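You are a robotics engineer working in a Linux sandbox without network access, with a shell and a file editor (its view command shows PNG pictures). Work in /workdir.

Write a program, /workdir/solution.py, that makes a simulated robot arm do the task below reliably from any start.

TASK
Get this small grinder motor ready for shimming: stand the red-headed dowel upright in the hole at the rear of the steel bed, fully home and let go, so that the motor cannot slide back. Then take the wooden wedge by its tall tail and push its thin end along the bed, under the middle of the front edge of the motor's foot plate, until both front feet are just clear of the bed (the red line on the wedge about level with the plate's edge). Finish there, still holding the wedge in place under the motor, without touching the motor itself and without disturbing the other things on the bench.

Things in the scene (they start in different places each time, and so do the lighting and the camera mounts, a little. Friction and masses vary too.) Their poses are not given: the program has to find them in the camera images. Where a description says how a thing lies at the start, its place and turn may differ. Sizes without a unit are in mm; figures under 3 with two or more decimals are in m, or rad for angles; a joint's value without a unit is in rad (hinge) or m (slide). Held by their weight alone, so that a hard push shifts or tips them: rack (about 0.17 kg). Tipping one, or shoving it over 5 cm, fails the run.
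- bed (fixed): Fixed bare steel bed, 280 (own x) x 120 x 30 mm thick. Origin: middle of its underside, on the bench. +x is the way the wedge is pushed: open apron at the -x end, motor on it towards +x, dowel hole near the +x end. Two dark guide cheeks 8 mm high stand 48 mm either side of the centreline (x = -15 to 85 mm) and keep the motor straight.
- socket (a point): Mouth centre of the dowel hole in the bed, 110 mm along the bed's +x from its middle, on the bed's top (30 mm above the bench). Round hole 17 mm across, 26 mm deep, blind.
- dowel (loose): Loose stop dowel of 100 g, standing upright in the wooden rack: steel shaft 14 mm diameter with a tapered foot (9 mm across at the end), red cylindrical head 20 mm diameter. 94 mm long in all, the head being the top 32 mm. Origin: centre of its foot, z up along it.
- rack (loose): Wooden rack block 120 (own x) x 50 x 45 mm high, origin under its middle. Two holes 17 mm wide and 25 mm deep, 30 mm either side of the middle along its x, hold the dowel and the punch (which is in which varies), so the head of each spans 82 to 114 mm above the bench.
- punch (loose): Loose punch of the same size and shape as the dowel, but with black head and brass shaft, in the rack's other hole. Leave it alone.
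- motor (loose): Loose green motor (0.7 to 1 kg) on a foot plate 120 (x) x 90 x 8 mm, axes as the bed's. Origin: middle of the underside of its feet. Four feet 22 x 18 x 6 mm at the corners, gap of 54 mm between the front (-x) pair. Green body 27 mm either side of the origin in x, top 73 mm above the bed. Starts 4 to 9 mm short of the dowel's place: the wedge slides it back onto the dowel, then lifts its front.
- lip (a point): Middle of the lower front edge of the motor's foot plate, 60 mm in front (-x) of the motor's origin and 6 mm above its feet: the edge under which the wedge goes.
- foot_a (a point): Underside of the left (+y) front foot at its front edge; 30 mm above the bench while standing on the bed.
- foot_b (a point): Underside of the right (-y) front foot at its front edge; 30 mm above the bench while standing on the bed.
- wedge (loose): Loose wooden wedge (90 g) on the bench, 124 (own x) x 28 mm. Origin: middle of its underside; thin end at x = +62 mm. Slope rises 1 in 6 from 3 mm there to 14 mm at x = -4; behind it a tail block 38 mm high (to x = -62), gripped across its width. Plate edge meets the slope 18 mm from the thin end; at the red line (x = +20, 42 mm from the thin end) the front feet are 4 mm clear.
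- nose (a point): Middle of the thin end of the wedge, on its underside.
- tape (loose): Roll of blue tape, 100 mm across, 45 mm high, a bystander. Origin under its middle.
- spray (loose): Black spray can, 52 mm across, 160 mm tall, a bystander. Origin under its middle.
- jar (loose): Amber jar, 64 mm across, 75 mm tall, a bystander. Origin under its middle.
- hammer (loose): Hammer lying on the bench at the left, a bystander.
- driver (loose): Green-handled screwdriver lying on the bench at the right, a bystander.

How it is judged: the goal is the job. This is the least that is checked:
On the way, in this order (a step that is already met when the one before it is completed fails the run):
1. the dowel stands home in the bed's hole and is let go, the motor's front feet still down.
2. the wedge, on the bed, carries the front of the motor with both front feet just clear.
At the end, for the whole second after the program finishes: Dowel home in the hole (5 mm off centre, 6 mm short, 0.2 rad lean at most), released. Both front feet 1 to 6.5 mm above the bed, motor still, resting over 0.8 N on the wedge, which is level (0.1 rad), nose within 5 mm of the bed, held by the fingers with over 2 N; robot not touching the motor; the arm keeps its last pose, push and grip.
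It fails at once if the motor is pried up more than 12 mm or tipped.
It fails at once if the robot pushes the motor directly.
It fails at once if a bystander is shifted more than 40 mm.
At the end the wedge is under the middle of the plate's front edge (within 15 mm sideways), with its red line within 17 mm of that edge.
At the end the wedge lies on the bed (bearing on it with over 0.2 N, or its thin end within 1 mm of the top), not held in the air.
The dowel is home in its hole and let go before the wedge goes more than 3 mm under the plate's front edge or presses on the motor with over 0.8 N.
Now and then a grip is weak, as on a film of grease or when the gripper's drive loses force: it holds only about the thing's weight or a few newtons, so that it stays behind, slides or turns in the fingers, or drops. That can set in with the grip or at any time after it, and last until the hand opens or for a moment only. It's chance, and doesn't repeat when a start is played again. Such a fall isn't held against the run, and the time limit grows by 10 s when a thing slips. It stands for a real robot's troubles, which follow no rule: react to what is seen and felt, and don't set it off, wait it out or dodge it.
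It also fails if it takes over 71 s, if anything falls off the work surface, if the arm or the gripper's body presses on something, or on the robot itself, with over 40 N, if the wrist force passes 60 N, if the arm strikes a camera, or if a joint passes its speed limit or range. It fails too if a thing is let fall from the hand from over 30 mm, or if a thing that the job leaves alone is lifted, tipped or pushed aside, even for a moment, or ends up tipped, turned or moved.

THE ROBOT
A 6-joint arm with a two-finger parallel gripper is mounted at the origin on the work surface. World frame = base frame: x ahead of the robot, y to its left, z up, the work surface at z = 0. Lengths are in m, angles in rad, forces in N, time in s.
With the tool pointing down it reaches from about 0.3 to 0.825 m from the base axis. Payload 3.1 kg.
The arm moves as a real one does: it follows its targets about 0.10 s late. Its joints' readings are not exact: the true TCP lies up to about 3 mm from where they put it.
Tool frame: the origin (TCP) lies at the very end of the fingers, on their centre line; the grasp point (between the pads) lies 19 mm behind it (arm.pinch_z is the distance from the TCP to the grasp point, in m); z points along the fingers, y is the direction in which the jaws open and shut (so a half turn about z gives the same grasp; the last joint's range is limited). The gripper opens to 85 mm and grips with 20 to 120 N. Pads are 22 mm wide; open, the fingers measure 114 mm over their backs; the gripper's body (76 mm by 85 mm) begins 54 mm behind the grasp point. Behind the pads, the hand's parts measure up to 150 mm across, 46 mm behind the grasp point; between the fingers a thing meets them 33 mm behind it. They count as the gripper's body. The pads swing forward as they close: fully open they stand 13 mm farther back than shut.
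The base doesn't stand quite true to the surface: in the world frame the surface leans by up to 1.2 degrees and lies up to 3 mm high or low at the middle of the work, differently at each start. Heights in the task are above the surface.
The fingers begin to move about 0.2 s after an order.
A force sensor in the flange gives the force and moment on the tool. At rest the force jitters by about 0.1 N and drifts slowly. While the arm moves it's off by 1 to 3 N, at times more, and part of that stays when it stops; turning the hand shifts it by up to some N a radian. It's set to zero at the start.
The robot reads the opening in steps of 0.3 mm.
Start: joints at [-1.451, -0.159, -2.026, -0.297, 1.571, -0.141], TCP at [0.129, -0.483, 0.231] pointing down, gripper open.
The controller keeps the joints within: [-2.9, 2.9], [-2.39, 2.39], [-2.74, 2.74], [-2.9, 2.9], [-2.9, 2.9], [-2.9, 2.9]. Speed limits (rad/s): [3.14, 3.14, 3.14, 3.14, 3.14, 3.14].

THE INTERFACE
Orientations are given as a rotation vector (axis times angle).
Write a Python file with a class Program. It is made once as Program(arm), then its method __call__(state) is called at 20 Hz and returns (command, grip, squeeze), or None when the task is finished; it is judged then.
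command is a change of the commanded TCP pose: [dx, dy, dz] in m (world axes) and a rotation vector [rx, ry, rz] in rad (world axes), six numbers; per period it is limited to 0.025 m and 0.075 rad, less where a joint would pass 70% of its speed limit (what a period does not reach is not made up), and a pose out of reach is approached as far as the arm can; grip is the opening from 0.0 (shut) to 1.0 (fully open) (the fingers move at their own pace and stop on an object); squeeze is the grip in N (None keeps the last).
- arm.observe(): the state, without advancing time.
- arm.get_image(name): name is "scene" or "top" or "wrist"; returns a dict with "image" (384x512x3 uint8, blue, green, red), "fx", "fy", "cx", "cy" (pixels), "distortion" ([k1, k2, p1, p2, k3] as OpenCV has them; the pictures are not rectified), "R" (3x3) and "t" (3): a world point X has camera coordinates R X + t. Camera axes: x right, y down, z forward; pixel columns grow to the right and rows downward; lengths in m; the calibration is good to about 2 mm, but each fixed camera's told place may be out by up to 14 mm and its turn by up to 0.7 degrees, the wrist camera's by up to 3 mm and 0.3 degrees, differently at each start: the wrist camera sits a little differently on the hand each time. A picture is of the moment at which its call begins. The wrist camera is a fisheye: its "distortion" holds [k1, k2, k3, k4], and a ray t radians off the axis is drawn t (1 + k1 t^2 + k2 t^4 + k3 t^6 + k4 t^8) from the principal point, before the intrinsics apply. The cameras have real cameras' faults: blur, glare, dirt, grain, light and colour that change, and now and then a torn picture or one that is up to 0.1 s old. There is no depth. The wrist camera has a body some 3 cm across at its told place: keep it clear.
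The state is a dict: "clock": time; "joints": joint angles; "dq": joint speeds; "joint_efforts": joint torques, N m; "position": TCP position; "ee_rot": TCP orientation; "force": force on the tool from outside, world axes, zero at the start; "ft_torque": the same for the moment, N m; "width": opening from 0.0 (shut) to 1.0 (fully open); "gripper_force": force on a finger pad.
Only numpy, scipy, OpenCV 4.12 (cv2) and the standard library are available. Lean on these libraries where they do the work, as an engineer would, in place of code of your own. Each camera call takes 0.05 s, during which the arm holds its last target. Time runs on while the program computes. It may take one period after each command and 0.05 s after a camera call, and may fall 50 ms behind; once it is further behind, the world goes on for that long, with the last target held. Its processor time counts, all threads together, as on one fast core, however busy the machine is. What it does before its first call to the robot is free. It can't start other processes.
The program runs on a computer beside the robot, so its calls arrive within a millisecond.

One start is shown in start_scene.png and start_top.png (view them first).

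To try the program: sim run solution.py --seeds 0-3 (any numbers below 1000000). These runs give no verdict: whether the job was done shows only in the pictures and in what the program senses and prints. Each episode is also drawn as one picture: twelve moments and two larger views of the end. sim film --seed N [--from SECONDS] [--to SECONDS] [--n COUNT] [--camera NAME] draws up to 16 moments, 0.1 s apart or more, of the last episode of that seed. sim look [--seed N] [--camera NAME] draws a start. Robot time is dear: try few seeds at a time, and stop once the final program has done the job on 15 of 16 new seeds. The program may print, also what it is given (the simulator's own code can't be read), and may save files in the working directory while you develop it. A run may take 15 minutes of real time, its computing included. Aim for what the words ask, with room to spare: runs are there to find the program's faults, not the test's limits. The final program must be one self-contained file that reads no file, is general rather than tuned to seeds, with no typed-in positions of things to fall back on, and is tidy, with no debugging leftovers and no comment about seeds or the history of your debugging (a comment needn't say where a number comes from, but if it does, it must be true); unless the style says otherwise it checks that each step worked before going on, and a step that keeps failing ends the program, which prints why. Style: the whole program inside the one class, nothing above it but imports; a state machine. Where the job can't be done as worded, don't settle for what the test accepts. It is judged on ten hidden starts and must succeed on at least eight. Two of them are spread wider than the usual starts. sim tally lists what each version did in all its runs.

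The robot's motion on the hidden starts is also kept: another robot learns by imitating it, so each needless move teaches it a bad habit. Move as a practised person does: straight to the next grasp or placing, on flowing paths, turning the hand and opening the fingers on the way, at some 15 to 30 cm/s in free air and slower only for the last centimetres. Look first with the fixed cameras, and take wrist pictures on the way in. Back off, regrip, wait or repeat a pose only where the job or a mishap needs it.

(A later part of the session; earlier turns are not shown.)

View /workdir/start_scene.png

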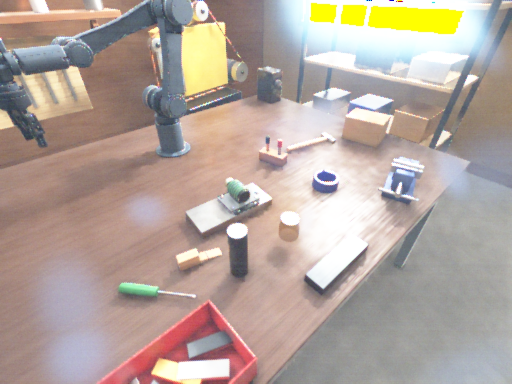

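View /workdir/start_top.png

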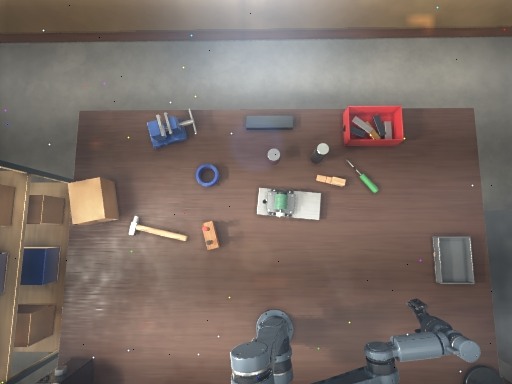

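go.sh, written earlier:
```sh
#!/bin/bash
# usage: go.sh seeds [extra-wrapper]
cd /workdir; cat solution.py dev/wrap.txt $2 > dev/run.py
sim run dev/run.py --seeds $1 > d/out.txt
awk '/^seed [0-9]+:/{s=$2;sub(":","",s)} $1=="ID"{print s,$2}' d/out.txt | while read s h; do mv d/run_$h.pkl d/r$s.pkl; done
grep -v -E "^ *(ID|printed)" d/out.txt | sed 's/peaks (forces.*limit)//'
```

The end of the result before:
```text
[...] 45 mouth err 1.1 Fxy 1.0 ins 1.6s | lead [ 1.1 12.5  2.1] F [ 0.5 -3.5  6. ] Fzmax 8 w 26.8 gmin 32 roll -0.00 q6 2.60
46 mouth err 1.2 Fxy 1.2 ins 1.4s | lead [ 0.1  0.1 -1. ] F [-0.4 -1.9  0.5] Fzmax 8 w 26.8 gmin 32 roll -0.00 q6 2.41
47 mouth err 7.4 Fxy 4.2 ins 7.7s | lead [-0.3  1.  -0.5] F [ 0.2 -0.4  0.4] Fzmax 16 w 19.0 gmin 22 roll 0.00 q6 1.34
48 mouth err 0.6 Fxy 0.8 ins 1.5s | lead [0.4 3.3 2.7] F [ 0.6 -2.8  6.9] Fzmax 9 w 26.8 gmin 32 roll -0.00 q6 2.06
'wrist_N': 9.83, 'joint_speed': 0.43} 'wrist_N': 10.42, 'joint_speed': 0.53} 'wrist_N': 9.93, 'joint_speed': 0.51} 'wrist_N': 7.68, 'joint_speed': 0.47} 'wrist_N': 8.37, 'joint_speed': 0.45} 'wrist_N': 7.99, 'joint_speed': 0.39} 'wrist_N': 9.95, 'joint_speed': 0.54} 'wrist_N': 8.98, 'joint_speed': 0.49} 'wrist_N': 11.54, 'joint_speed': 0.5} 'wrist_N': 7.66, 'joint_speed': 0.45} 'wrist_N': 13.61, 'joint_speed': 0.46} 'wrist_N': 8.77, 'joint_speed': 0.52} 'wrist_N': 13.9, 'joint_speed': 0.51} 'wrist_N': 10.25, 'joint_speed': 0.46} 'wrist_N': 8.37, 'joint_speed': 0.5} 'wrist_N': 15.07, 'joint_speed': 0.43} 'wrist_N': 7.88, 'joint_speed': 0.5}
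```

```bash
cd /workdir && cat solution.py
```

```bash
cd /workdir && cat dev/go.sh dev/wrap.txt dev/show.py; python3 dev/show.py 47 npl 6 12
```

```text
import cv2
import numpy as np
from scipy.ndimage import gaussian_filter1d
from scipy.optimize import approx_fprime, least_squares
from scipy.spatial.transform import Rotation


class Program:
    """Stands the stop dowel in the bed, then pushes the wedge under the motor and holds it there.

    A state machine: each state is a generator that yields once per control period and returns
    the name of the next state. A pose is (x, y, z, yaw, pitch, roll). The hand's frame is the
    tool frame turned over, so its z points up and its x towards the wrist camera.
    """

    PERIOD = 0.05
    LAG = 0.10
    CRUISE = 0.28
    SPAN = 0.085
    LAST_JOINT = 2.84
    TRIES = 6
    SWAY = 0.012                        # s^2: how far the base joint trails, per unit of acceleration
    START = (0.129, -0.483, 0.231, -1.310, 0, 0)    # the pose the arm is commanded to at the start
    TURNED_OVER = Rotation.from_euler("x", np.pi)

    SOCKET = (0.110, 0, 0.030)          # in the bed's frame
    SOCKET_DEPTH = 0.026
    LIP_FIRST = -0.026                  # bed x of the plate's edge: as far forward as it starts,
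    LIP_LAST = -0.015                   # and with the motor back against the dowel
    HOME_FOOT = (0.110, 0, 0.004)
    AIMS = ((0, 0), (0, 0), (0.004, 0), (-0.004, 0), (0, 0.004), (0, -0.004))    # on successive tries
    RACKED_FOOT = (0.030, 0, 0.020)     # in the rack's frame
    DOWEL_GRASP = 0.067                 # fingertips above the dowel's foot
    DOWEL_HULL = [(x, y, z) for x in (-0.009, 0.009) for y in (-0.009, 0.009) for z in (0.004, 0.094)]
    WEDGE_GRASP = (-0.029, 0, 0.013)    # fingertips in the wedge's frame
    NOSE = (0.062, 0, 0)
    RED_LINE = 0.020

    # Colour weighting, height, length and width of the patch each thing makes in a fixed camera.
    PATCHES = {"bed": ((1, 0, 0), 0.03, 0.28, 0.12),
               "rack": ((-0.6, 0.6, 0.7), 0.045, 0.12, 0.05),
               "wedge": ((-0.2, 0.6, 0.6), 0.02, 0.13, 0.028),
               "fallen dowel": ((0, -1, 1), 0.015, 0.024, 0.024),
               "can": ((0.3, 1, -0.3), 0.16, 0.052, 0.052)}

    def __init__(self, arm):
        cv2.setNumThreads(1)
        self.arm = arm
        self.models = self.build_models()
        self.things = {}
        self.sightings = {}
        self.entries = {}
        self.grip, self.squeeze = 1.0, 40.0
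        self.state, self.steps = "survey", self.survey()
        self.plan_time, self.moves, self.goal = 0.0, [], np.array(self.START)
        self.sent = self.goal[:3].copy(), self.turn(self.goal)
        self.history, self.trim, self.touching = [], np.zeros(3), False
        self.last_look = 0.0
        self.head_offset = np.zeros(2)
        self.size, self.held, self.held_quality = 0.0, np.zeros(6), 0.0

    def __call__(self, state):
        self.now = state
        while True:
            try:
                next(self.steps)
                return self.command(), self.grip, self.squeeze
            except StopIteration as result:
                if not self.enter(result.value):
                    return None

    def enter(self, name):
        """Start the next state; False when the program is over."""
        if name is None:
            return False
        self.entries[name] = self.entries.get(name, 0) + 1
        if self.entries[name] > self.TRIES:
            self.report(f"giving up: {name} was tried {self.TRIES} times")
            return False
        self.state, self.steps = name, getattr(self, name)()
        return True

    def report(self, text, then=None):
        """Print what happened and pass on the state that follows from it (None ends the program)."""
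        print(f"{self.now['clock']:.1f} s, {self.state}: {text}")
        return then

    # ------------------------------------------------------------------ states: the dowel

    def survey(self):
        """Find the things with the fixed cameras."""
        shots = self.fixed_shots()
        for name in ("bed", "rack", "wedge", "can"):
            score, self.things[name] = self.locate(shots, name, off_bed=name != "bed")
            if score < 0.25 and name != "can":
                yield
                return self.report(f"can't see the {name}", "survey")
        return "take_dowel"

    def take_dowel(self):
        """Come down over the red head with the jaws across the rack, and grip it."""
        def above(height):
            rack = self.things["rack"]
            point = self.point(self.RACKED_FOOT, rack) + np.r_[self.head_offset, self.DOWEL_GRASP + height]
            return np.r_[point, self.nearest(rack[3], 0.4, np.pi), 0, 0]

        self.grip = 0.6
        if not (yield from self.approach("rack", above, 0.10, 0.05)):
            return self.report("the wrist camera doesn't find the rack")
        if not (yield from self.pick(above(0), 0.020, 30)):
            return self.report("missed the dowel", "find_dowel")
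        x, _, z = self.turn(self.goal).inv().apply(
            self.point(self.RACKED_FOOT, self.things["rack"]) - self.now["position"])
        self.held = np.array([x, 0, z, 0, -x / 0.078 if self.head_offset.any() else 0, 0])
        return "carry_dowel"

    def carry_dowel(self):
        """Lift the dowel clear and bring its foot over the socket, watching both."""
        self.heading = self.roomy_heading(self.point(self.SOCKET, self.things["bed"]), -self.held[4])
        socket = self.over_socket(0)
        crowded = self.passes(self.punch(), socket) < 0.04 or self.passes(self.motor(), socket) < 0.062
        height = 0.105 if crowded or abs(self.held[4]) > 0.3 else 0.065
        yield from self.rise(self.over_socket(height)[2], stop=self.empty)
        found = yield from self.approach("bed", self.over_socket, height, 0.02, holding=True)
        if self.empty():
            return self.report("the dowel slipped out", "find_dowel")
        if not found:
            return self.report("the wrist camera doesn't find the socket")
        return "insert_dowel"

    def insert_dowel(self):
        """Lower the dowel until it bottoms, giving way to what its taper feels."""
        def depth():
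            return self.over_socket(0)[2] - self.now["position"][2]

        def pace():
            if depth() < -0.002 and np.linalg.norm(self.now["position"][:2] - self.goal[:2]) > 0.002:
                return 0.008, 9.0
            return 0.045 if 0.006 < depth() < 0.016 else 0.025, 9.0 if depth() < 0.016 else 4.5

        aim = self.AIMS[(self.entries["insert_dowel"] - 1) % len(self.AIMS)]
        self.move(self.over_socket(0.008, aim), 0.06, 0.25)
        yield from self.follow(blend=True, stop=self.empty)
        yield from self.touch_down(self.over_socket(-self.SOCKET_DEPTH - 0.008)[2], pace, give=True)
        if self.empty():
            return self.report("the dowel slipped out", "find_dowel")
        if not 0.021 < depth() < 0.033:
            self.see_held_dowel(self.wrist_shots()[1])
        if depth() > 0.014:
            return "release_dowel"
        self.report("the dowel met the rim")
        self.touching = False
        self.move(self.over_socket(0.018), 0.08, 0.25)
        yield from self.follow(stop=self.empty, look=self.see_socket)
        return "insert_dowel"

    def release_dowel(self):
        """Let go, and see on the way up that the dowel stands home."""
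        yield from self.let_go()
        yield from self.rise(self.goal[2] + 0.08)
        for _ in range(3):
            if self.standing(self.wrist_shots()[0], self.HOME_FOOT, "bed", expected=True) is not None:
                return "take_wedge"
            yield from self.wait(0.1)
        return self.report("the dowel isn't seen in the socket", "find_dowel")

    def find_dowel(self):
        """See where the dowel went: into the socket, back into the rack, or onto its side."""
        def judge(shots):
            if self.standing(shots[0], self.HOME_FOOT, "bed") is not None:
                return self.report("the dowel stands in the socket", "take_wedge")
            offset = self.standing(shots[0], self.RACKED_FOOT, "rack")
            if offset is not None:
                self.head_offset = offset * (np.linalg.norm(offset) > 0.004)
                return self.report("the dowel stands in the rack", "take_dowel")
            if self.relocate(shots, "fallen dowel"):
                return self.report("the dowel lies on its side", "take_fallen_dowel")
            return None

        return (yield from self.look_around(judge)) or self.report("the dowel can't be found")

    def take_fallen_dowel(self):
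        """Pick the lying dowel up from above, by the head or, if there is more room there, by the shaft."""
        def above(height):
            dowel = self.things["fallen dowel"]
            point = self.point((along, 0, height), dowel)
            return np.r_[point, self.wrist_allows(point, dowel[3]), 0, 0]

        along, self.grip = 0.0, 0.42
        if not (yield from self.approach("fallen dowel", above, 0.14, 0.115)):
            return self.report("the wrist camera doesn't find the dowel", "find_dowel")
        rooms = {along: self.room_beside(along) for along in (0.0, 0.032, 0.048)}
        along = max(rooms, key=lambda along: min(rooms[along], 0.006))
        if rooms[along] < -0.005:
            return self.report("the dowel lies where the fingers can't get at it")
        self.move(above(0.012), 0.11, 0.45)
        yield from self.follow(blend=True, stop=self.bumped)
        yield from self.touch_down(above(-0.012)[2], lambda: (0.018, 3.0))
        self.touching, size = False, 0.014 if along else 0.020
        if not (yield from self.pick(self.goal + (0, 0, 0.004, 0, 0, 0), size, 70)):
            return self.report("missed the dowel", "find_dowel")
        self.held = np.array([-along, 0, -0.001, 0, 0, 0])
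        return "right_dowel"

    def right_dowel(self):
        """Lay the dowel on the apron and take its head with the hand leaning back, to stand it up from there."""
        def over(height):
            pose = np.r_[spot + (0, 0, height), heading, 0, 0]
            return np.r_[self.point(-self.held[:3], pose), pose[3:]]

        lean, spot = 0.75, self.point((-0.118, 0, 0.03), self.things["bed"])
        heading = self.roomy_heading(spot, -lean)
        yield from self.rise(over(0.11)[2], stop=self.empty)
        self.travel(over(0.11))
        yield from self.follow(blend=True, stop=self.empty)
        self.move(over(0.008), 0.12, 0.6)
        yield from self.follow(blend=True, stop=self.empty)
        yield from self.touch_down(over(-0.008)[2], lambda: (0.018, 3.0))
        if self.empty():
            return self.report("the dowel slipped out", "find_dowel")
        lying = np.r_[spot[:2], self.now["position"][2] + self.held[2], heading, 0, 0]
        yield from self.let_go(0.38)
        self.move(np.r_[self.point((0.006, 0, 0.010), lying), heading, -lean, 0], 0.06, 0.4)
        yield from self.follow()
        if not (yield from self.pick(self.goal, 0.020, 70)):
            return self.report("missed the dowel", "find_dowel")
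        foot = np.r_[self.point((0.078, 0, 0.0064), lying), heading, 0.058 - np.pi / 2, 0]
        self.held = self.relative(foot, self.hand_pose(self.now)) * (1, 0, 1, 0, 1, 0)
        return "carry_dowel"

    def room_beside(self, along):
        """Least gap between the hand, gripping the lying dowel this far from its head, and things near it."""
        dowel, bed, rack, can = (self.things[name] for name in ("fallen dowel", "bed", "rack", "can"))
        fingers = [(along + x, y, 0) for x in (-0.011, 0.011) for y in (-0.03, 0.03)]
        body = [(along + x, y, 0) for x, width in ((-0.038, 0.03), (0, 0.068), (0.038, 0.03))
                for y in np.linspace(-width, width, 7)]
        # Part of the hand, and the block it could meet: frame, middle along x, half length, half width.
        blocks = [(fingers, rack, 0, 0.06, 0.025), (body, rack, -0.03, 0.009, 0.009),
                  (body, bed, 0.037, 0.027, 0.05), (body, can, 0, 0.024, 0.024)]
        if dowel[2] < bed[2] + 0.015:
            blocks.append((fingers, bed, 0, 0.14, 0.06))
        gaps = []
        for points, pose, middle, *half in blocks:
            local = self.turn(pose).inv().apply(self.place(points, dowel) - pose[:3])[:, :2]
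            gaps.append((abs(local - (middle, 0)) - half).max(axis=1).min())
        return min(gaps)

    def punch(self):
        return self.point((-0.030, 0, 0), self.things["rack"])

    def motor(self):
        return self.point((0.037, 0, 0), self.things["bed"])

    def roomy_heading(self, point, lean):
        """The hand's heading at a point of the bed: the bed's own, unless the hand leans and needs room."""
        heading = self.nearest(self.things["bed"][3], 1.0)
        if abs(lean) < 0.3:
            return heading
        headings = heading + np.linspace(-0.75, 0.75, 11)
        ways = np.sign(lean) * np.c_[np.cos(headings), np.sin(headings)]
        room = np.min([np.linalg.norm(point[:2] + 0.12 * ways - tall[:2], axis=1)
                       for tall in (self.punch(), self.things["can"])], axis=0)
        # Leaning far along the arm would put the wrist on the bench or out of reach.
        radial = abs(ways @ point[:2] / np.linalg.norm(point[:2]) * np.tan(lean))
        return headings[np.argmax(np.minimum(room, 0.12) - np.maximum(radial - 0.6, 0) - 0.01 * radial)]

    def over_socket(self, height, aim=(0, 0)):
        """Hand pose that has the held dowel upright with its foot this far over the socket's mouth."""
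        point = self.point(self.SOCKET + np.r_[aim, height], self.things["bed"])
        pose = np.r_[point, self.heading, -self.held[4], 0]
        pose[:3] -= self.turn(pose).apply(self.held[:3])
        return pose

    # ------------------------------------------------------------------ states: the wedge

    def take_wedge(self):
        """Come down over the wedge's tail with the camera on the side of its thin end, and grip it."""
        def above(height):
            wedge = self.things["wedge"]
            point = self.point(self.WEDGE_GRASP, wedge) + (0, 0, height)
            pose = np.r_[point, self.wrist_allows(point, wedge[3]), 0, 0]
            # Roll away from the spray can if the knuckles would come within 15 mm of it.
            x, y = self.relative(self.things["can"], pose)[:2]
            room = np.hypot(max(abs(x) - 0.015, 0), max(abs(y) - 0.072, 0)) - 0.026
            pose[5] = np.sign(y) * np.clip((0.015 - room) / 0.08, 0, 0.25)
            return pose

        skew = abs(self.nearest(above(0)[3] - self.things["wedge"][3], 0))
        self.grip = 0.52 + 0.4 * skew
        high = 0.17 if self.passes(self.things["can"], above(0)) < 0.085 else 0.125
        if not (yield from self.approach("wedge", above, high, 0.055)):
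            return self.report("the wrist camera doesn't find the wedge", "find_wedge")
        if not (yield from self.pick(above(0), 0.028, 70)):
            return self.report("missed the wedge", "find_wedge")
        self.held = self.relative(self.things["wedge"], self.hand_pose(self.now)) * (1, 0, 1, 0, 1, 0)
< truncated lines 296-773 >
...* blue) / (red + 30), (red - blue) / (red + 30)
        middle = xs[14:-7]
        ridge = (redness[14:-7] - np.maximum(redness[7:-14], redness[21:])) * (middle < self.RED_LINE + 0.006)
        step = np.minimum(warmth[:-21], warmth[11:-10]) - np.maximum(warmth[17:-4], warmth[21:])
        step *= (wedge_x + middle > self.LIP_FIRST - 0.005) & (wedge_x + middle < self.LIP_LAST + 0.008)
        cues = (gaussian_filter1d(cue, 1.5) for cue in (ridge, step))
        line, edge = (middle[cue.argmax()] if cue.max() > 0.05 else None for cue in cues)
        # The plate's shadow on the wood can look like a line too.
        return None if None not in (line, edge) and edge - line < 0.005 else line, edge

    def consensus(self, sightings, focus):
        """Mean of the best group of (quality, pose) that agree on a focus point: no stale or torn pictures."""
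        if len(sightings) < 2:
            return None
        poses = np.array([np.r_[self.point(focus, pose), pose[3:]] for _, pose in sightings])
        weights = np.array([quality for quality, _ in sightings]) ** 2 * 0.6 ** np.arange(len(poses))[::-1]
        changes = poses - poses[:, None]
        changes[..., 3] = self.nearest(changes[..., 3], 0)
        close = np.linalg.norm(changes * (1, 1, 0.4, 0.04, 0.04, 0.04), axis=2) < 0.003
        support = (close @ weights) * (close.sum(axis=1) > 1)
        best = support.argmax()
        if support[best] < 0.7 * weights.max():
            return None
        pose = poses[best] + np.average(changes[best], axis=0, weights=close[best] * weights)
        return np.r_[self.point(np.negative(focus), pose), pose[3:]]

    def locate(self, shots, name, off_bed=False):
        """(score, pose) of a thing anywhere on the bench, judged by the two cameras that show it best."""
        model, gap, found = self.models[name], 0.004 if name == "fallen dowel" else 0.006, []
        shift = [-0.007, 0, 0.007]
        nearby = np.stack(np.meshgrid(shift, shift, 0, [-0.12, 0, 0.12], 0, 0), axis=-1).reshape(-1, 6)
        for shot in shots:
            rough = self.candidates(shot, name)
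            if "bed" in self.things and name != "bed":
                rough[:, 2] = self.things["bed"][2]
                on_bed = self.on_bed(rough)
                rough[on_bed, 2] += 0.03
                rough = rough[~(on_bed & off_bed)]
            scores = self.score(shot, model, (rough[:, None] + nearby).reshape(-1, 6), gap)
            for pose in rough[np.argsort(-scores.reshape(len(rough), -1).max(axis=1))[:5]]:
                own = self.search(shot, model, pose, (0.012, 0.012, 0, 0.2, 0, 0), gap)
                views = [own if other is shot else self.search(other, model, own[1], (0.042, 0.042, 0, 0, 0, 0), gap)
                         for other in shots]
                score = np.mean(sorted(score for score, _ in views)[-2:])
                found.append((score, next((pose for score, pose in views if score > 0.3), own[1])))
            if max(score for score, _ in found) > 0.45:
                break
        return max(found, key=lambda result: result[0])

    def on_bed(self, poses):
        bed = self.things["bed"]
        return (abs(self.turn(bed).inv().apply(poses[:, :3] - bed[:3])[:, :2]) < (0.145, 0.065)).all(axis=1)

    def candidates(self, shot, name):
        """Rough poses at which a picture shows a patch of the thing's colour and size."""
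        colour, height, length, width = self.PATCHES[name]
        cell = 0.005
        grid = np.stack(np.meshgrid(np.arange(0.1, 0.9, cell), np.arange(-0.75, 0.75, cell), height), -1)[:, :, 0]
        plan = np.nan_to_num(self.sample(shot, self.project(shot, grid))) @ np.float32(colour)
        half = int(np.hypot(length, width) / 2 / cell) + 4
        x, y = np.meshgrid(*2 * [np.arange(-half, half + 1) * cell])
        yaws = np.arange(0, np.pi, np.pi / 18) if length > width else np.zeros(1)
        responses = []
        for yaw in yaws:
            out = np.maximum(abs(x * np.cos(yaw) + y * np.sin(yaw)) - length / 2,
                             abs(y * np.cos(yaw) - x * np.sin(yaw)) - width / 2)
            inside, outside = (out < 0) & (out > -0.015), (out > 0) & (out < 0.015)
            responses.append(cv2.filter2D(plan, -1, inside / inside.sum() - outside / outside.sum()))
        responses, radius = np.array(responses), np.hypot(grid[..., 0], grid[..., 1])
        best = responses.max(axis=0) * ((radius > 0.25) & (radius < 0.88))
        peaks = np.argwhere(best == cv2.dilate(best, np.ones((7, 7))))
        peaks = peaks[np.argsort(-best[tuple(peaks.T)])]
        turns = np.arange(0, 2 * np.pi, np.pi / 8) if name == "fallen dowel" else (0, np.pi)
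        return np.array([np.r_[grid[i, j, :2], 0, yaws[responses[:, i, j].argmax()] + turn, 0, 0]
                         for i, j in peaks[:56 // len(turns) + 4] for turn in turns])

    def search(self, shot, model, pose, spans, gap):
        """Best (score, pose) on a grid within spans of pose, then on a finer grid around that."""
        steps = np.repeat([gap, gap / 0.06], 3)
        for _ in range(2):
            counts = np.ceil(np.divide(spans, steps) - 0.02)
            axes = [np.linspace(-span, span, 2 * int(count) + 1) for span, count in zip(spans, counts)]
            poses = pose + np.stack(np.meshgrid(*axes), axis=-1).reshape(-1, 6)
            scores = self.score(shot, model, poses, gap)
            pose = poses[scores.argmax()]
            spans, steps = np.minimum(spans, 2 * steps / 3), steps / 3
        return scores.max(), pose

    def score(self, shot, model, poses, gap):
        """How well each pose explains the picture (-1 to 1), from the colours either side of its edges."""
        inner = model["top"] - model["normal"] * np.minimum(model["depth"], gap)[:, None]
        outer = self.silhouette(shot, model, poses) + model["normal"] * gap
        inside, outside = (self.sample(shot, self.project(shot, self.place(points, poses)))
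                           for points in (inner, outer))
        contrast = np.maximum(*(np.einsum("pnc,nc->pn", inside - outside, model["colours"][:, i]) for i in (0, 1)))
        seen = np.isfinite(contrast)
        contrast[~seen] = 0
        contrast /= np.abs(contrast) + 8 + 0.5 * np.abs(contrast).mean(axis=1, keepdims=True)
        starts = np.cumsum(model["size"]) - model["size"]
        share = np.add.reduceat(seen, starts, axis=1, dtype=np.float32) / model["size"]
        edges = np.add.reduceat(contrast, starts, axis=1) / model["size"]
        mean = edges.mean(axis=1)
        weakest = np.where(model["core"] & (share > 0.7), edges, mean[:, None]).min(axis=1)
        return 0.6 * mean + 0.4 * weakest

    def silhouette(self, shot, model, poses):
        """A model's edge points, moved to the foot of each wall that faces the camera."""
        eye = self.turn(poses).inv().apply(-shot["R"].T @ shot["t"] - poses[..., :3])
        facing = eye @ model["normal"].T > (model["top"] * model["normal"]).sum(axis=1)
        return np.where(facing[..., None], model["foot"], model["top"])

    def fit(self, shot, model, start, spread):
        """Least-squares fit of a model's edges to a picture: (share of edge points that agree, pose).

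        spread says how far each coordinate may plausibly lie from start; zero holds it.
        """
        free = np.diag(spread)[np.nonzero(spread)]
        change = np.zeros(len(free))
        for reach in (7, 4):
            pose = start + change @ free
            points = np.stack([model["top"], self.silhouette(shot, model, pose)])
            upper, lower = (self.find_edges(shot, model, row, pose, reach) for row in points)
            edge, normal, strength = (np.where(upper[2] > lower[2], a, b) for a, b in zip(upper, lower))
            weight = np.clip((strength[:, 0] - 3) / 12, 0, 1)

            def misfit(change):
                pixels = self.project(shot, self.place(points, start + change @ free))
                top, foot = ((pixels - edge) * normal).sum(axis=2)
                return np.where(abs(top) < abs(foot), top, foot)

            def residuals(change):
                error = misfit(change)
                return np.r_[0.5 * weight * np.sign(error) * np.sqrt(np.log1p(error ** 2)), change]

            def slopes(change):
                return approx_fprime(change, residuals, 0.01)

            change = least_squares(residuals, change, slopes, method="lm", max_nfev=6, ftol=0.005).x
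        return np.mean(weight * (abs(misfit(change)) < 1.5)), start + change @ free

    def find_edges(self, shot, model, points, pose, reach):
        """For each point the strongest edge within reach pixels across it: (pixel, normal, strength)."""
        pixels, along, out = self.project(shot, self.place(
            np.stack([points, points + 1e-3 * model["tangent"], points + 1e-3 * model["normal"]]), pose))
        normal = (along - pixels)[:, ::-1] * (1, -1)
        normal *= np.sign((normal * (out - pixels)).sum(axis=1, keepdims=True))
        normal /= np.linalg.norm(normal, axis=1, keepdims=True) + 1e-9
        offsets = np.arange(-reach - 1, reach + 1.1, 0.5)
        profile = self.sample(shot, pixels[:, None] + offsets[:, None] * normal[:, None])
        clear = np.isfinite(profile[:, abs(offsets) <= 2]).all(axis=(1, 2))[:, None]
        offsets = offsets[2:-2]
        drop = np.einsum("nsc,nkc->nsk", profile[:, :-4] - profile[:, 4:], model["colours"]).max(axis=2)
        drop = np.nan_to_num(drop) * clear * np.exp(-0.5 * (offsets / reach) ** 2)
        strength = drop.max(axis=1, keepdims=True)
        peak = (abs(offsets - offsets[drop.argmax(axis=1), None]) <= 1.5) * np.maximum(drop - 0.6 * strength, 0) + 1e-9
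        return pixels + normal * (peak @ offsets / peak.sum(axis=1))[:, None], normal, strength

    # ------------------------------------------------------------------ outline models, in mm

    def build_models(self):
        # Each cue is a pair of weightings of blue, green and red; the one with more contrast counts.
        steel = ((1, 0, 0), (1, 0.3, -1))
        green = ((-0.7, 1.5, -0.8), (0, 1.5, -1.5))
        red = ((0, -1.5, 1.5), (0.7, -1.5, 0.8))
        scarlet = ((0, -1.5, 1.5), (0, -2, 1))
        dark = ((0, 0, -1), (-0.3, -0.4, -0.3))
        wood = ((-0.6, 0.3, 1), (0, 1, 0))
        pale = ((-1, 0.4, 0.8), (0.2, 0.6, 0.2))
        bed = [self.end(-140, 52, 30, -1, steel, count=10), self.end(140, 52, 30, 1, steel, count=10),
               *self.flanks((-134, 0, 30), (-30, 0, 30), 60, steel, count=8),
               *self.flanks((98, 0, 30), (135, 0, 30), 60, steel, core=False),
               self.ring((110, 0, 30), 8.5, dark, core=False)]
        motor = [self.end(x, 20, 80, facing, green, count=3, core=False) for x, facing in ((10, -1), (64, 1))]
        rack, rack_top = ([self.end(-60, 18, 45, -1, wood, base=base), self.end(60, 18, 45, 1, wood, base=base),
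                           *self.flanks((-54, 0, 45), (54, 0, 45), 25, wood, count=10, base=base),
                           self.ring((30, 0, 113), 9.6, red, count=14, base=83, core=False),
                           self.ring((-30, 0, 113), 9.6, dark, count=14, base=83, core=False)] for base in (0, None))
        line = [self.end(20 + 1.5 * facing, 10, 10, facing, red, count=4, depth=1.5, core=False) for facing in (1, -1)]
        slope = [self.end(62, 10, 3, 1, pale, base=0), *self.flanks((2, 0, 13), (58, 0, 3.7), 14, pale, base=0)]
        tail = [self.end(-62, 9, 38, -1, pale, base=0), *self.flanks((-56, 0, 38), (-8, 0, 38), 14, pale, base=0)]
        # The held head's outline as the wrist camera sees it past the near finger; its rims are rounded.
        out = np.array([0.33, 0.94, 0])
        dowel = [self.ring((0, 0, 63.2), 9.6, scarlet, count=10, arc=(-1.0, 1.1)),
                 self.ring((0, 0, 92.8), 9.6, scarlet, count=10, arc=(1.4, 3.5)),
                 self.line(9.6 * out + (0, 0, 65), 9.6 * out + (0, 0, 91), out, scarlet)]
        head = [self.ring((0, 0, 92.8), 9.6, ((0.7, -1.4, 0.7), (0, -0.7, 0.7)), count=20, base=63.2)]
        fallen = [self.end(-16, 5, 12, -1, red, count=4), self.end(16, 8, 10, 1, red, count=4),
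                  *self.flanks((-12, 0, 11), (12, 0, 10), 10, red, depth=8),
                  *self.flanks((22, 0, 10), (66, 0, 7), 7, ((1, 0.3, -1), (0, 0, -0.7)), depth=6, count=8)]
        can = [self.ring((0, 0, 160), 26, ((0, 1, 0), (0, 1, -0.6))), self.ring((0, 0, 160), 26, steel),
               self.ring((0, 0, 30), 26, dark, base=0, core=False)]
        models = {"bed": bed + motor, "bed top": bed, "rack": rack, "rack top": rack_top, "wedge": slope + line + tail, "can": can,
                  "held wedge": slope + line, "held dowel": dowel, "head": head, "fallen dowel": fallen}
        return {name: {key: np.concatenate([part[key] for part in parts]) for key in parts[0]}
                for name, parts in models.items()}

    @staticmethod
    def line(a, b, normal, colours, count=6, base=None, depth=20, core=True):
        """Points along a straight edge, with its outward normal and the colour cue of its inner side.

        base: height of the foot of the wall under the edge; depth: how far in the colour reaches;
        core: the thing isn't believed without this edge.
        """
        top = np.linspace(a, b, count, dtype=np.float32) / 1000
        foot = top.copy()
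        if base is not None:
            foot[:, 2] = base / 1000
        tangent = (top[-1] - top[0]) / np.linalg.norm(top[-1] - top[0])
        return {"top": top, "foot": foot, "normal": np.float32(np.broadcast_to(normal, top.shape)),
                "tangent": np.tile(tangent, (count, 1)), "colours": np.tile(np.float32(colours), (count, 1, 1)),
                "depth": np.full(count, depth / 1000), "size": [count], "core": [core]}

    def ring(self, centre, radius, colours, count=12, base=None, arc=(0, 2 * np.pi), core=True):
        """Points along a level circle, or an arc of it."""
        angles = arc[0] + (arc[1] - arc[0]) * (np.arange(count) + 0.5) / count
        out = np.float32([np.cos(angles), np.sin(angles), np.zeros(count)]).T
        part = self.line(centre, np.add(centre, (1, 0, 0)), out, colours, count, base, 0.8 * radius, core)
        return dict(part, top=part["top"][0] + out * radius / 1000, foot=part["foot"][0] + out * radius / 1000,
                    tangent=np.cross((0, 0, 1), out))

    def flanks(self, a, b, half_width, colours, **options):
        """The two edges at +y and -y of a shape whose middle runs from a to b."""
        return [self.line(np.add(a, (0, side * half_width, 0)), np.add(b, (0, side * half_width, 0)),
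                          (0, side, 0), colours, **options) for side in (1, -1)]

    def end(self, x, half_length, z, facing, colours, **options):
        """An edge across a shape, facing +x or -x."""
        return self.line((x, -half_length, z), (x, half_length, z), (facing, 0, 0), colours, **options)
```

```text
#!/bin/bash
# usage: go.sh seeds [extra-wrapper]
cd /workdir; cat solution.py dev/wrap.txt $2 > dev/run.py
sim run dev/run.py --seeds $1 > d/out.txt
awk '/^seed [0-9]+:/{s=$2;sub(":","",s)} $1=="ID"{print s,$2}' d/out.txt | while read s h; do mv d/run_$h.pkl d/r$s.pkl; done
grep -v -E "^ *(ID|printed)" d/out.txt | sed 's/peaks (forces.*limit)//'

Base=Program
import pickle,hashlib
class Spy:
    def __init__(s,arm,p): s.arm=arm;s.p=p;s.pinch_z=arm.pinch_z
    def observe(s): return s.arm.observe()
    def get_image(s,n):
        st=s.arm.observe();c=s.arm.get_image(n);s.p.shots.append(dict(c,cam=n,st=st,state=s.p.state,notes=[]));return c
class Program(Base):
    def __init__(s,arm):
        s.shots=[];s.log=[];s.trace=[];Base.__init__(s,Spy(arm,s))
    def fit(s,shot,model,start,spread):
        r=Base.fit(s,shot,model,start,spread)
        name=[k for k,m in s.models.items() if m is model]
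        s.shots[-1]['notes'].append((name[0] if name else '?',getattr(s,'lastscore',0),r[0],r[1],s.project(shot,s.place(s.silhouette(shot,model,r[1]),r[1]))))
        return r
    def search(s,*a,**k):
        r=Base.search(s,*a,**k);s.lastscore=r[0];return r
    def standing(s,shot,foot,name,**k):
        r=Base.standing(s,shot,foot,name,**k);s.trace.append('[%s %.2f]'%(name,s.shots[-1]['notes'][-1][2]));return r
    def locate(s,shots,name,**k):
        r=Base.locate(s,shots,name,**k)
        if s.state!='survey': print('locate',name,len(shots),round(r[0],2),r[1].round(3))
        return r
    def touch_down(s,lowest,*a,**k):
        r=yield from Base.touch_down(s,lowest,*a,**k);s.trace.append('(%s %.1f)'%(r,1e3*(s.now['position'][2]-lowest)));return r
    def read_wedge(s,shot,x):
        r=Base.read_wedge(s,shot,x);s.reads=getattr(s,'reads',[])+['/'.join('-' if a is None else '%.0f'%(a*1e3) for a in r)];return r
    def enter(s,n):
        s.trace.append('%s@%.1f'%(n,s.now['clock']));return Base.enter(s,n)
    def __call__(s,st):
        try: r=Base.__call__(s,st)
        except Exception:
            import traceback;print(traceback.format_exc());r=None
        s.log.append(dict(st,state=s.state,plan=s.planned(),trim=s.trim.copy(),tare=getattr(s,'tare',np.zeros(3)),cmd=r))
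        if r is None:
            h=hashlib.md5(s.shots[0]['t'].tobytes()).hexdigest()[:6]
            pickle.dump((s.log,s.shots,s.things),open('/workdir/d/run_%s.pkl'%h,'wb'));print(' '.join(s.trace));print(' '.join(getattr(s,'reads',[])),(st['force']-getattr(s,'tare',0)).round(1));print('ID',h)
        return r
import pickle,cv2,numpy as np,sys
np.set_printoptions(precision=1,suppress=True,linewidth=200)
# show.py seed mode t0 t1 [step]
log,shots,things=pickle.load(open(f'/workdir/d/r{sys.argv[1]}.pkl','rb'));t0,t1=map(float,sys.argv[3:5]);k=int(sys.argv[5]) if len(sys.argv)>5 else 1
if 'l' in sys.argv[2]:
    for l in [l for l in log if t0<=l['clock']<=t1][::k]:
        print('%.2f %-13s'%(l['clock'],l['state']),l['position']*1e3,(l['position']-l['plan'][:3])*1e3,'F',l['force']-l['tare'],'w%.1f g%.0f'%(l['width']*85,l['gripper_force']),'trim',l['trim']*1e3)
sel=[c for c in shots if t0<=c['st']['clock']<=t1 and c['cam']=='wrist']
if 'n' in sys.argv[2]:
    for c in sel:
        print('%.2f %-13s z%.0f'%(c['st']['clock'],c['state'],c['st']['position'][2]*1e3),' | '.join('%s s%.2f q%.2f %s %s'%(n,s,q,p[:3]*1e3,np.degrees(p[3:5])) for n,s,q,p,_ in c['notes']))
if 'p' in sys.argv[2]:
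    ims=[]
    for c in sel[::k][:20]:
        im=cv2.resize((255*(c['image'][20:340,96:376]/255)**.8).astype('u1'),None,fx=1.5,fy=1.5,interpolation=cv2.INTER_CUBIC)
        for j,nt in enumerate(c['notes']):
            for u in nt[4]: cv2.circle(im,tuple(int(a*16) for a in (u-(96,20)+.5)*1.5-.5),12,[(0,255,0),(255,255,0),(255,0,255)][j%3],-1,16,4)
        cv2.putText(im,'%.2f %s'%(c['st']['clock'],c['state']),(5,20),0,.6,(255,255,0),1);ims.append(im)
    ims+=[ims[0]*0]*(-len(ims)%4)
    cv2.imwrite('/workdir/pics/a.png',np.vstack([np.hstack(ims[i:i+4]) for i in range(0,len(ims),4)]))
6.04 carry_dowel   [422.6 368.6  85.1] [ 0.4 -0.3 -7.3] F [2.5 2.8 0.6] w18.7 g32 trim [-0.  -0.1 -0.2]
6.09 carry_dowel   [422.4 368.5  85. ] [  0.1  -0.4 -13.4] F [2.9 3.9 1.6] w18.7 g32 trim [-0.  -0.  -0.2]
6.14 carry_dowel   [420.6 367.2  85.2] [ -1.6  -1.7 -20.8] F [ 2.6  2.9 -2.3] w18.7 g32 trim [ 0.1  0.1 -0.2]
6.19 carry_dowel   [418.8 366.   87.3] [ -3.5  -2.9 -27.1] F [ 1.5  1.7 -3.4] w19.0 g25 trim [ 0.3  0.2 -0.2]
6.24 carry_dowel   [418.7 365.9  93.1] [ -3.6  -3.  -29.7] F [ 1.8  2.1 -2.3] w19.0 g24 trim [ 0.5  0.4 -0.1]
6.29 carry_dowel   [419.3 366.3 101.2] [ -3.   -2.6 -30.2] F [ 3.   1.9 -1.6] w19.0 g24 trim [ 0.6  0.5 -0.1]
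6.34 carry_dowel   [419.8 366.7 109.8] [ -2.4  -2.2 -30. ] F [ 2.3  2.  -1.3] w19.0 g24 trim [ 0.7  0.6 -0.1]
6.39 carry_dowel   [420.2 366.9 118.4] [ -2.1  -1.9 -29.1] F [ 2.5  2.2 -0.9] w19.0 g24 trim [ 0.7  0.6 -0.1]
6.44 carry_dowel   [420.5 367.1 126.9] [ -2.1  -1.2 -27. ] F [ 2.   2.5 -1.9] w19.0 g24 trim [ 0.7  0.7 -0.1]
6.49 carry_dowel   [421.  367.  135.1] [ -2.3  -0.1 -23.3] F [ 1.5  1.8 -1.4] w19.0 g24 trim [ 0.7  0.7 -0.1]
6.54 carry_dowel   [422.4 365.8 142.6] [ -2.2   1.1 -18.5] F [ 2.5  2.3 -1.3] w19.0 g24 trim [ 0.6  0.8 -0.1]
6.59 carry_dowel   [424.2 363.9 148.7] [ -2.5   3.1 -13.6] F [ 2.7  2.3 -1. ] w19.0 g24 trim [ 0.4  0.7 -0.1]
6.64 carry_dowel   [426.1 361.2 153.1] [-3.5  5.7 -9.4] F [ 2.6  3.4 -0.3] w19.0 g24 trim [ 0.4  0.6 -0. ]
6.69 carry_dowel   [428.5 357.6 156.1] [-4.9  9.  -6.4] F [ 2.6  3.6 -0.4] w19.0 g24 trim [ 0.3  0.5 -0. ]
6.74 carry_dowel   [431.5 353.  157.8] [-6.7 12.9 -4.7] F [ 1.4  3.2 -2.1] w19.0 g24 trim [0.3 0.5 0.2]
6.79 carry_dowel   [435.7 347.7 159.7] [-7.8 17.4 -2.8] F [ 1.4  2.7 -2.2] w19.0 g24 trim [0.3 0.4 0.3]
6.84 carry_dowel   [440.6 341.3 162. ] [-9.  22.  -0.5] F [ 2.2  2.6 -0.9] w19.0 g24 trim [0.2 0.4 0.3]
6.89 carry_dowel   [445.1 333.3 162.7] [-11.   25.8   0.2] F [ 1.4  2.8 -0.7] w19.0 g24 trim [0.2 0.3 0.3]
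6.94 carry_dowel   [449.7 324.2 162.6] [-13.1  28.9   0.1] F [ 2.9  3.2 -0.8] w19.0 g24 trim [0.2 0.3 0.2]
6.99 carry_dowel   [454.6 314.4 162.5] [-15.   31.4   0. ] F [ 3.3  3.2 -0.8] w19.0 g24 trim [0.2 0.3 0.2]
7.04 carry_dowel   [460.  303.9 162.4] [-16.3  33.1  -0.1] F [ 2.6  3.1 -1.3] w19.0 g24 trim [0.1 0.2 0.2]
7.09 carry_dowel   [466.  292.8 162.4] [-17.1  34.2  -0.2] F [ 2.8  2.8 -0.8] w19.0 g24 trim [0.1 0.2 0.2]
7.14 carry_dowel   [472.3 280.9 162.3] [-17.5  34.6  -0.2] F [ 2.5  3.2 -1.5] w19.0 g24 trim [0.1 0.2 0.2]
7.19 carry_dowel   [479.  268.8 162.2] [-17.6  34.7  -0.3] F [ 2.7  2.  -1.9] w19.0 g24 trim [0.1 0.2 0.2]
7.24 carry_dowel   [485.7 256.5 162.2] [-17.7  34.7  -0.3] F [ 2.6  2.1 -1.6] w19.0 g24 trim [0.1 0.1 0.2]
7.29 carry_dowel   [492.1 244.  162.2] [-18.1  34.5  -0.3] F [ 3.3  2.5 -1.3] w19.0 g24 trim [0.1 0.1 0.2]
7.34 carry_dowel   [498.1 231.5 162.2] [-18.8  34.2  -0.3] F [ 2.   1.8 -1.3] w19.0 g24 trim [0.1 0.1 0.2]
7.39 carry_dowel   [503.8 218.9 162. ] [-19.8  33.9  -0.5] F [ 1.9  2.6 -0.5] w19.0 g24 trim [0.1 0.1 0.2]
7.44 carry_dowel   [509.9 206.6 161.5] [-20.5  33.8  -1. ] F [ 2.6  3.7 -1.7] w19.0 g24 trim [0.1 0.1 0.2]
7.49 carry_dowel   [516.7 194.3 161.6] [-20.5  33.8  -0.9] F [ 3.2  3.2 -1.9] w19.0 g24 trim [0.  0.1 0.2]
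7.54 carry_dowel   [523.5 182.1 162. ] [-20.4  33.9  -0.5] F [ 2.5  3.1 -1.7] w19.0 g24 trim [0.  0.1 0.2]
7.59 carry_dowel   [530.2 169.9 162. ] [-20.5  33.9  -0.5] F [ 1.9  4.5 -0.8] w19.0 g24 trim [0.  0.1 0.2]
7.64 carry_dowel   [536.9 157.8 162. ] [-20.5  33.9  -0.5] F [ 1.7  4.3 -0.8] w19.0 g24 trim [0.  0.  0.2]
7.69 carry_dowel   [543.5 145.9 162. ] [-20.1  33.6  -0.3] F [ 2.9  4.1 -0.6] w19.0 g24 trim [0.  0.  0.2]
7.79 carry_dowel   [554.8 122.2 161.9] [-14.6  20.6   0.2] F [ 2.1  2.  -1.8] w19.0 g24 trim [0.  0.  0.2]
7.84 carry_dowel   [558.6 115.5 161.9] [-15.7  23.7   1. ] F [ 0.6  3.6 -1.3] w19.0 g23 trim [0.  0.  0.3]
7.89 carry_dowel   [562.8 111.1 161.6] [-15.5  27.6   2.2] F [ 1.4  3.9 -0.9] w19.0 g23 trim [0.  0.  0.3]
7.94 carry_dowel   [567.2 106.2 161. ] [-14.2  29.6   3.7] F [-0.4 12.  -0.2] w19.0 g23 trim [0.  0.  0.3]
8.04 carry_dowel   [574.2  85.8 158.3] [-9.5 14.3  3.6] F [ 1.8  2.2 -1.6] w19.0 g23 trim [0.  0.  0.2]
8.09 carry_dowel   [576.1  81.  157. ] [-9.3 12.9  5.5] F [ 1.7  2.9 -0.7] w19.0 g22 trim [0.  0.  0.2]
8.14 carry_dowel   [577.9  79.3 154.8] [-8.5 13.2  6.8] F [ 1.6  4.9 -1.2] w19.0 g22 trim [0.  0.  0.2]
8.19 carry_dowel   [579.7  76.7 152.1] [-7.2 11.4  8. ] F [ 1.3  4.3 -0.8] w19.0 g22 trim [0.  0.  0.2]
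8.29 carry_dowel   [582.3  70.  146.8] [-4.6  4.5  7. ] F [ 1.2  4.1 -2.2] w19.0 g22 trim [0.2 0.  0.1]
8.34 insert_dowel  [584.7  66.8 146.2] [-1.8  0.2 10.9] F [2.  4.3 0.3] w19.0 g22 trim [ 0.3 -0.   0.1]
8.39 insert_dowel  [586.8  63.9 144.3] [ 0.9 -4.  13.9] F [ 1.   3.5 -0.9] w19.0 g22 trim [0.3 0.1 0.1]
8.44 insert_dowel  [588.5  62.8 141.8] [ 3.2 -6.6 16.6] F [ 2.3  3.5 -0.1] w19.0 g22 trim [0.1 0.2 0.1]
8.49 insert_dowel  [588.7  64.2 137.7] [ 3.9 -6.3 18. ] F [2.  4.2 0.2] w19.0 g22 trim [-0.   0.3  0.1]
8.54 insert_dowel  [587.8  64.9 131.8] [ 3.1 -6.1 17.2] F [ 2.2  4.2 -1.1] w19.0 g22 trim [-0.1  0.5  0.1]
8.59 insert_dowel  [586.8  65.  125.7] [ 2.2 -6.1 15.9] F [-0.2  0.  -0.9] w19.0 g22 trim [-0.2  0.7  0.1]
8.64 insert_dowel  [586.4  64.9 120.2] [ 1.8 -6.2 14.1] F [-0.8 -0.7 -0.3] w19.0 g22 trim [-0.3  0.8  0.1]
8.69 insert_dowel  [586.1  65.  115.1] [ 1.5 -6.1 11.6] F [-0.6 -0.8 -0.1] w19.0 g22 trim [-0.3  1.   0.1]
8.74 insert_dowel  [586.   66.1 110.8] [ 1.3 -5.   8.7] F [ 0.7 -1.   1.9] w19.0 g24 trim [-0.4  1.1  0. ]
8.79 insert_dowel  [586.2  67.9 108.2] [ 1.6 -3.1  6.6] F [0.2 0.2 3.3] w19.0 g26 trim [-0.3  1.   0. ]
8.84 insert_dowel  [586.4  69.2 106.5] [ 1.8 -1.9  5. ] F [-1.4  0.2  9. ] w19.0 g29 trim [-0.3  0.8  0. ]
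8.89 insert_dowel  [587.   69.7 106.4] [ 2.4 -1.3 -0. ] F [-2.  -0.1 11.8] w19.0 g30 trim [-0.4  0.8 -0.2]
8.99 insert_dowel  [587.3  70.  106.3] [ 2.7 -1.  -0.4] F [-2.2 -0.4 11.3] w19.0 g30 trim [-0.5  0.8 -0.2]
9.04 insert_dowel  [587.2  70.  106.4] [ 2.6 -1.1 -1.1] F [-0.6 -0.5 10.2] w19.0 g30 trim [-0.6  0.8 -0.2]
9.09 insert_dowel  [586.7  69.8 106.5] [ 2.  -1.2 -2.1] F [ 1.6 -0.4  7.8] w19.0 g29 trim [-0.7  0.7 -0.1]
9.14 insert_dowel  [586.1  69.7 106.5] [ 1.5 -1.3 -3.4] F [1.7 0.  7. ] w19.0 g29 trim [-0.7  0.7 -0.1]
9.24 insert_dowel  [585.1  70.  106.6] [ 0.5 -1.1 -4.7] F [ 1.5 -0.   5.5] w19.0 g29 trim [-0.6  0.7 -0. ]
9.29 insert_dowel  [584.5  70.1 106.6] [-0.1 -1.  -5.7] F [ 1.3 -0.2  4.5] w19.0 g29 trim [-0.5  0.7  0.1]
9.34 insert_dowel  [583.5  70.3 106.7] [-1.1 -0.8 -6.4] F [1.  0.2 3. ] w19.0 g29 trim [-0.4  0.6  0.3]
9.39 insert_dowel  [582.4  70.3 106.8] [-2.2 -0.7 -6.5] F [0.5 0.4 1.1] w19.0 g29 trim [-0.2  0.6  0.5]
9.49 insert_dowel  [581.5  70.8 107.8] [-3.2 -0.2 -5.6] F [-0.1 -0.5 -1.1] w19.0 g29 trim [-0.   0.5  0.6]
9.54 insert_dowel  [582.   71.  109.2] [-2.6 -0.  -4.2] F [-0.1 -0.3 -1.1] w19.0 g29 trim [0.1 0.5 0.8]
9.59 insert_dowel  [582.8  71.2 110.7] [-1.8  0.1 -2.7] F [-0.4 -0.4 -1.4] w19.0 g29 trim [0.2 0.4 0.9]
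9.64 insert_dowel  [583.4  71.3 111.8] [-1.2  0.2 -1.5] F [-0.9 -0.3 -0.8] w19.0 g29 trim [0.3 0.4 0.9]
9.69 insert_dowel  [583.8  71.3 112.6] [-0.8  0.3 -0.3] F [-0.5 -0.2 -0.9] w19.0 g29 trim [0.3 0.3 0.8]
9.74 insert_dowel  [584.1  71.3 113.1] [-0.5  0.4  1.4] F [-0.5 -0.3 -1. ] w19.0 g29 trim [0.3 0.2 0.7]
9.79 insert_dowel  [584.2  71.3 113.2] [-0.4  0.4  3.3] F [-0.4 -0.7 -1.2] w19.0 g29 trim [0.3 0.2 0.6]
9.84 insert_dowel  [584.2  71.3 113.1] [-0.5  0.6  5.3] F [-0.3 -0.4 -1.5] w19.0 g29 trim [0.3 0.2 0.6]
9.89 insert_dowel  [584.4  71.3 113.3] [-0.3  0.6  9. ] F [-0.5  0.1 -0.3] w19.0 g29 trim [0.2 0.1 0.5]
9.94 insert_dowel  [585.9  71.4 114. ] [ 1.2  0.8 12.7] F [-0.  -0.4  0.5] w19.0 g29 trim [0.1 0.1 0.4]
9.99 insert_dowel  [587.5  71.3 113.1] [ 2.7  0.8 13.4] F [-0.4 -0.5  1.1] w19.0 g29 trim [-0.   0.   0.4]
10.04 insert_dowel  [587.9  71.3 110.4] [ 3.1  0.8 11.5] F [ 0.1 -0.2  1.1] w19.0 g29 trim [-0.2 -0.   0.3]
10.09 insert_dowel  [587.   71.3 106.7] [2.3 0.8 8.3] F [-0.4  0.3  0.4] w19.0 g29 trim [-0.3 -0.1  0.3]
10.14 insert_dowel  [587.7  71.8 106.2] [3.  1.3 7.9] F [-0.6  0.5  8.1] w19.0 g30 trim [-0.3 -0.   0.3]
10.19 insert_dowel  [588.   72.2 105.8] [ 3.3  1.7 -0. ] F [-1.6  0.7 12.4] w19.0 g30 trim [-0.5 -0.1 -0. ]
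10.29 insert_dowel  [588.2  72.4 105.5] [ 3.5  1.9 -0.5] F [-1.6  0.6 12.6] w19.0 g31 trim [-0.6 -0.2 -0. ]
10.34 insert_dowel  [587.4  72.1 105.7] [ 2.7  1.6 -1. ] F [ 2.1 -0.3  7.8] w19.0 g30 trim [-0.7 -0.3 -0. ]
10.39 insert_dowel  [586.3  72.3 106. ] [ 1.6  1.7 -1.7] F [1.7 0.7 6.4] w19.0 g30 trim [-0.7 -0.4 -0. ]
10.44 insert_dowel  [585.5  72.4 106.2] [ 0.8  1.9 -2.8] F [1.7 0.5 5.7] w19.0 g30 trim [-0.7 -0.4 -0. ]
10.54 insert_dowel  [584.2  72.6 106.3] [-0.5  2.1 -3.9] F [1.8 0.4 5. ] w19.0 g30 trim [-0.6 -0.5  0. ]
10.59 insert_dowel  [583.5  72.7 106.4] [-1.3  2.1 -4.8] F [1.5 0.3 4. ] w19.0 g30 trim [-0.4 -0.6  0.1]
10.64 insert_dowel  [582.6  72.5 106.6] [-2.1  2.  -5.2] F [0.9 0.4 2.4] w19.0 g29 trim [-0.2 -0.6  0.2]
10.69 insert_dowel  [581.8  72.2 106.8] [-2.9  1.7 -5.3] F [ 0.2 -0.1  0.4] w19.0 g29 trim [-0.  -0.7  0.4]
10.79 insert_dowel  [582.3  71.8 108.8] [-2.5  1.3 -3.3] F [ 0.3 -0.1  0.3] w19.0 g29 trim [ 0.1 -0.7  0.5]
10.84 insert_dowel  [582.9  71.3 110. ] [-1.8  0.8 -2.2] F [0.1 0.1 0.7] w19.0 g29 trim [ 0.2 -0.6  0.5]
10.89 insert_dowel  [583.5  71.  110.8] [-1.3  0.4 -1.3] F [0.3 0.6 0.8] w19.0 g29 trim [ 0.3 -0.6  0.6]
10.94 insert_dowel  [583.9  70.7 111.4] [-0.9  0.1 -0.6] F [0.2 0.5 0.4] w19.0 g29 trim [ 0.3 -0.5  0.5]
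10.99 insert_dowel  [584.2  70.5 111.8] [-0.6 -0.2  0.2] F [0.5 0.2 0.2] w19.0 g29 trim [ 0.3 -0.4  0.5]
11.04 insert_dowel  [584.4  70.5 112.1] [-0.5 -0.6  1.5] F [0.3 0.1 0.1] w19.0 g29 trim [ 0.3 -0.4  0.4]
11.09 insert_dowel  [584.4  70.5 112.1] [-0.6 -1.2  3.2] F [0.5 0.2 0.3] w19.0 g29 trim [ 0.3 -0.3  0.4]
11.14 insert_dowel  [584.4  70.4 112.1] [-0.8 -2.   5.2] F [ 0.3  0.1 -0. ] w19.0 g29 trim [ 0.2 -0.3  0.3]
11.19 insert_dowel  [584.6  70.4 112.2] [-0.8 -2.7  7.7] F [-0.9  0.  -0.3] w19.0 g29 trim [ 0.2 -0.2  0.3]
11.24 insert_dowel  [585.9  70.4 112.2] [ 0.3 -3.3  9.9] F [-0.2 -0.3  0.9] w19.0 g29 trim [ 0.2 -0.1  0.2]
11.29 insert_dowel  [586.8  70.4 110.7] [ 1.1 -3.7  9.8] F [-0.7 -0.8  0.3] w19.0 g29 trim [0.  0.  0.2]
11.34 insert_dowel  [587.4  70.5 108.6] [ 1.7 -3.8  8.5] F [-0.1 -0.4  0.3] w19.0 g29 trim [-0.1  0.2  0.2]
11.39 insert_dowel  [588.1  70.6 107. ] [ 2.4 -3.7  7.4] F [-0.4 -0.4  0.3] w19.0 g29 trim [-0.2  0.4  0.2]
11.44 insert_dowel  [588.9  71.2 106.5] [ 3.3 -3.   7.1] F [-0.2 -0.2  2.8] w19.0 g30 trim [-0.2  0.3  0.1]
11.49 insert_dowel  [589.3  71.9 106.1] [ 3.6 -2.4  6.9] F [-1.3 -0.1  8.2] w19.0 g30 trim [-0.2  0.3  0.1]
11.54 insert_dowel  [589.3  72.2 105.8] [ 3.7 -2.1 -0. ] F [-1.6 -0.1 10.3] w19.0 g30 trim [-0.4  0.4 -0.1]
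11.64 insert_dowel  [589.4  72.6 105.7] [ 3.7 -1.5 -0.4] F [-1.3 -0.4 10.6] w19.0 g30 trim [-0.5  0.4 -0.1]
11.69 insert_dowel  [588.8  72.4 105.8] [ 3.3 -1.3 -0.9] F [ 1.4 -1.2  7.4] w19.0 g30 trim [-0.7  0.5 -0.1]
11.74 insert_dowel  [587.8  72.5 106. ] [ 2.4 -0.6 -1.6] F [1.3 0.2 5.2] w19.0 g30 trim [-0.7  0.5 -0.1]
11.79 insert_dowel  [587.   72.7 106.1] [ 1.9  0.3 -2.6] F [1.3 0.2 4.4] w19.0 g30 trim [-0.7  0.6 -0.1]
11.89 insert_dowel  [585.7  72.8 106.4] [ 0.7  1.2 -3.4] F [ 0.2 -0.   1.4] w19.0 g29 trim [-0.6  0.5 -0.1]
11.94 insert_dowel  [585.   72.7 106.7] [ 0.1  1.7 -4.1] F [-0.1 -0.3 -0.5] w19.0 g29 trim [-0.5  0.5  0. ]
11.99 insert_dowel  [584.5  72.7 107.5] [-0.2  2.1 -3.8] F [-0.3  0.4 -0.1] w19.0 g29 trim [-0.4  0.4  0.1]
7.69 carry_dowel   z162 held dowel s0.61 q0.92 [  2.2  -1.  -67.5] [0. 0.] | held dowel s0.62 q0.96 [ -0.3   0.2 -72.1] [0. 0.] | bed top s0.33 q0.31 [550. -28.   1.] [71.2  0. ]
7.94 carry_dowel   z161 held dowel s0.62 q0.73 [  2.4  -1.1 -67.5] [0. 0.] | held dowel s0.62 q0.69 [  2.2  -0.9 -68.2] [0. 0.] | bed top s0.38 q0.43 [558.4 -33.1  -0.9] [75.6  0. ]
8.19 carry_dowel   z152 held dowel s0.61 q0.69 [  3.   -1.6 -67.5] [0. 0.] | held dowel s0.61 q0.65 [  2.2  -1.1 -69. ] [0. 0.] | bed top s0.43 q0.47 [560.2 -34.2  -2.7] [76.3  0. ]
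8.89 insert_dowel  z106 held dowel s0.59 q0.50 [  0.5  -0.3 -67.5] [0. 0.] | held dowel s0.56 q0.41 [  2.2  -1.2 -64.6] [0. 0.]
9.14 insert_dowel  z107 held dowel s0.59 q0.50 [  0.4  -0.1 -67.5] [0. 0.] | held dowel s0.57 q0.42 [  2.2  -1.  -64.6] [0. 0.] | bed top s0.38 q0.37 [560.2 -34.8  -4. ] [76.3  0. ]
9.39 insert_dowel  z107 held dowel s0.59 q0.42 [  0.3  -0.6 -67.5] [0. 0.] | held dowel s0.55 q0.46 [  2.2  -1.1 -64.7] [0. 0.] | bed top s0.39 q0.38 [560.5 -34.8  -4.1] [76.4  0. ]
10.19 insert_dowel  z106 held dowel s0.59 q0.49 [  0.5  -0.3 -67.5] [0. 0.] | held dowel s0.56 q0.42 [  2.2  -1.2 -64.7] [0. 0.]
10.44 insert_dowel  z106 held dowel s0.59 q0.50 [ -1.6  -1.3 -67.5] [0. 0.] | held dowel s0.56 q0.42 [  2.2  -1.2 -64.6] [0. 0.] | bed top s0.35 q0.37 [559.8 -34.7  -4.1] [76.1  0. ]
10.69 insert_dowel  z107 held dowel s0.59 q0.48 [ -1.4  -1.8 -67.5] [0. 0.] | held dowel s0.55 q0.24 [  2.2  -2.3 -63.5] [0. 0.] | bed top s0.38 q0.38 [559.5 -34.5  -4.2] [75.9  0. ]
11.54 insert_dowel  z106 held dowel s0.59 q0.35 [  0.1  -0.7 -67.5] [0. 0.] | held dowel s0.56 q0.38 [  2.2  -1.2 -64.6] [0. 0.]
11.79 insert_dowel  z106 held dowel s0.59 q0.19 [ -0.6  -1.  -67.5] [0. 0.] | held dowel s0.57 q0.45 [  2.2  -0.9 -64.7] [0. 0.] | bed top s0.35 q0.37 [559.8 -34.7  -4.1] [76.1  0. ]
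```

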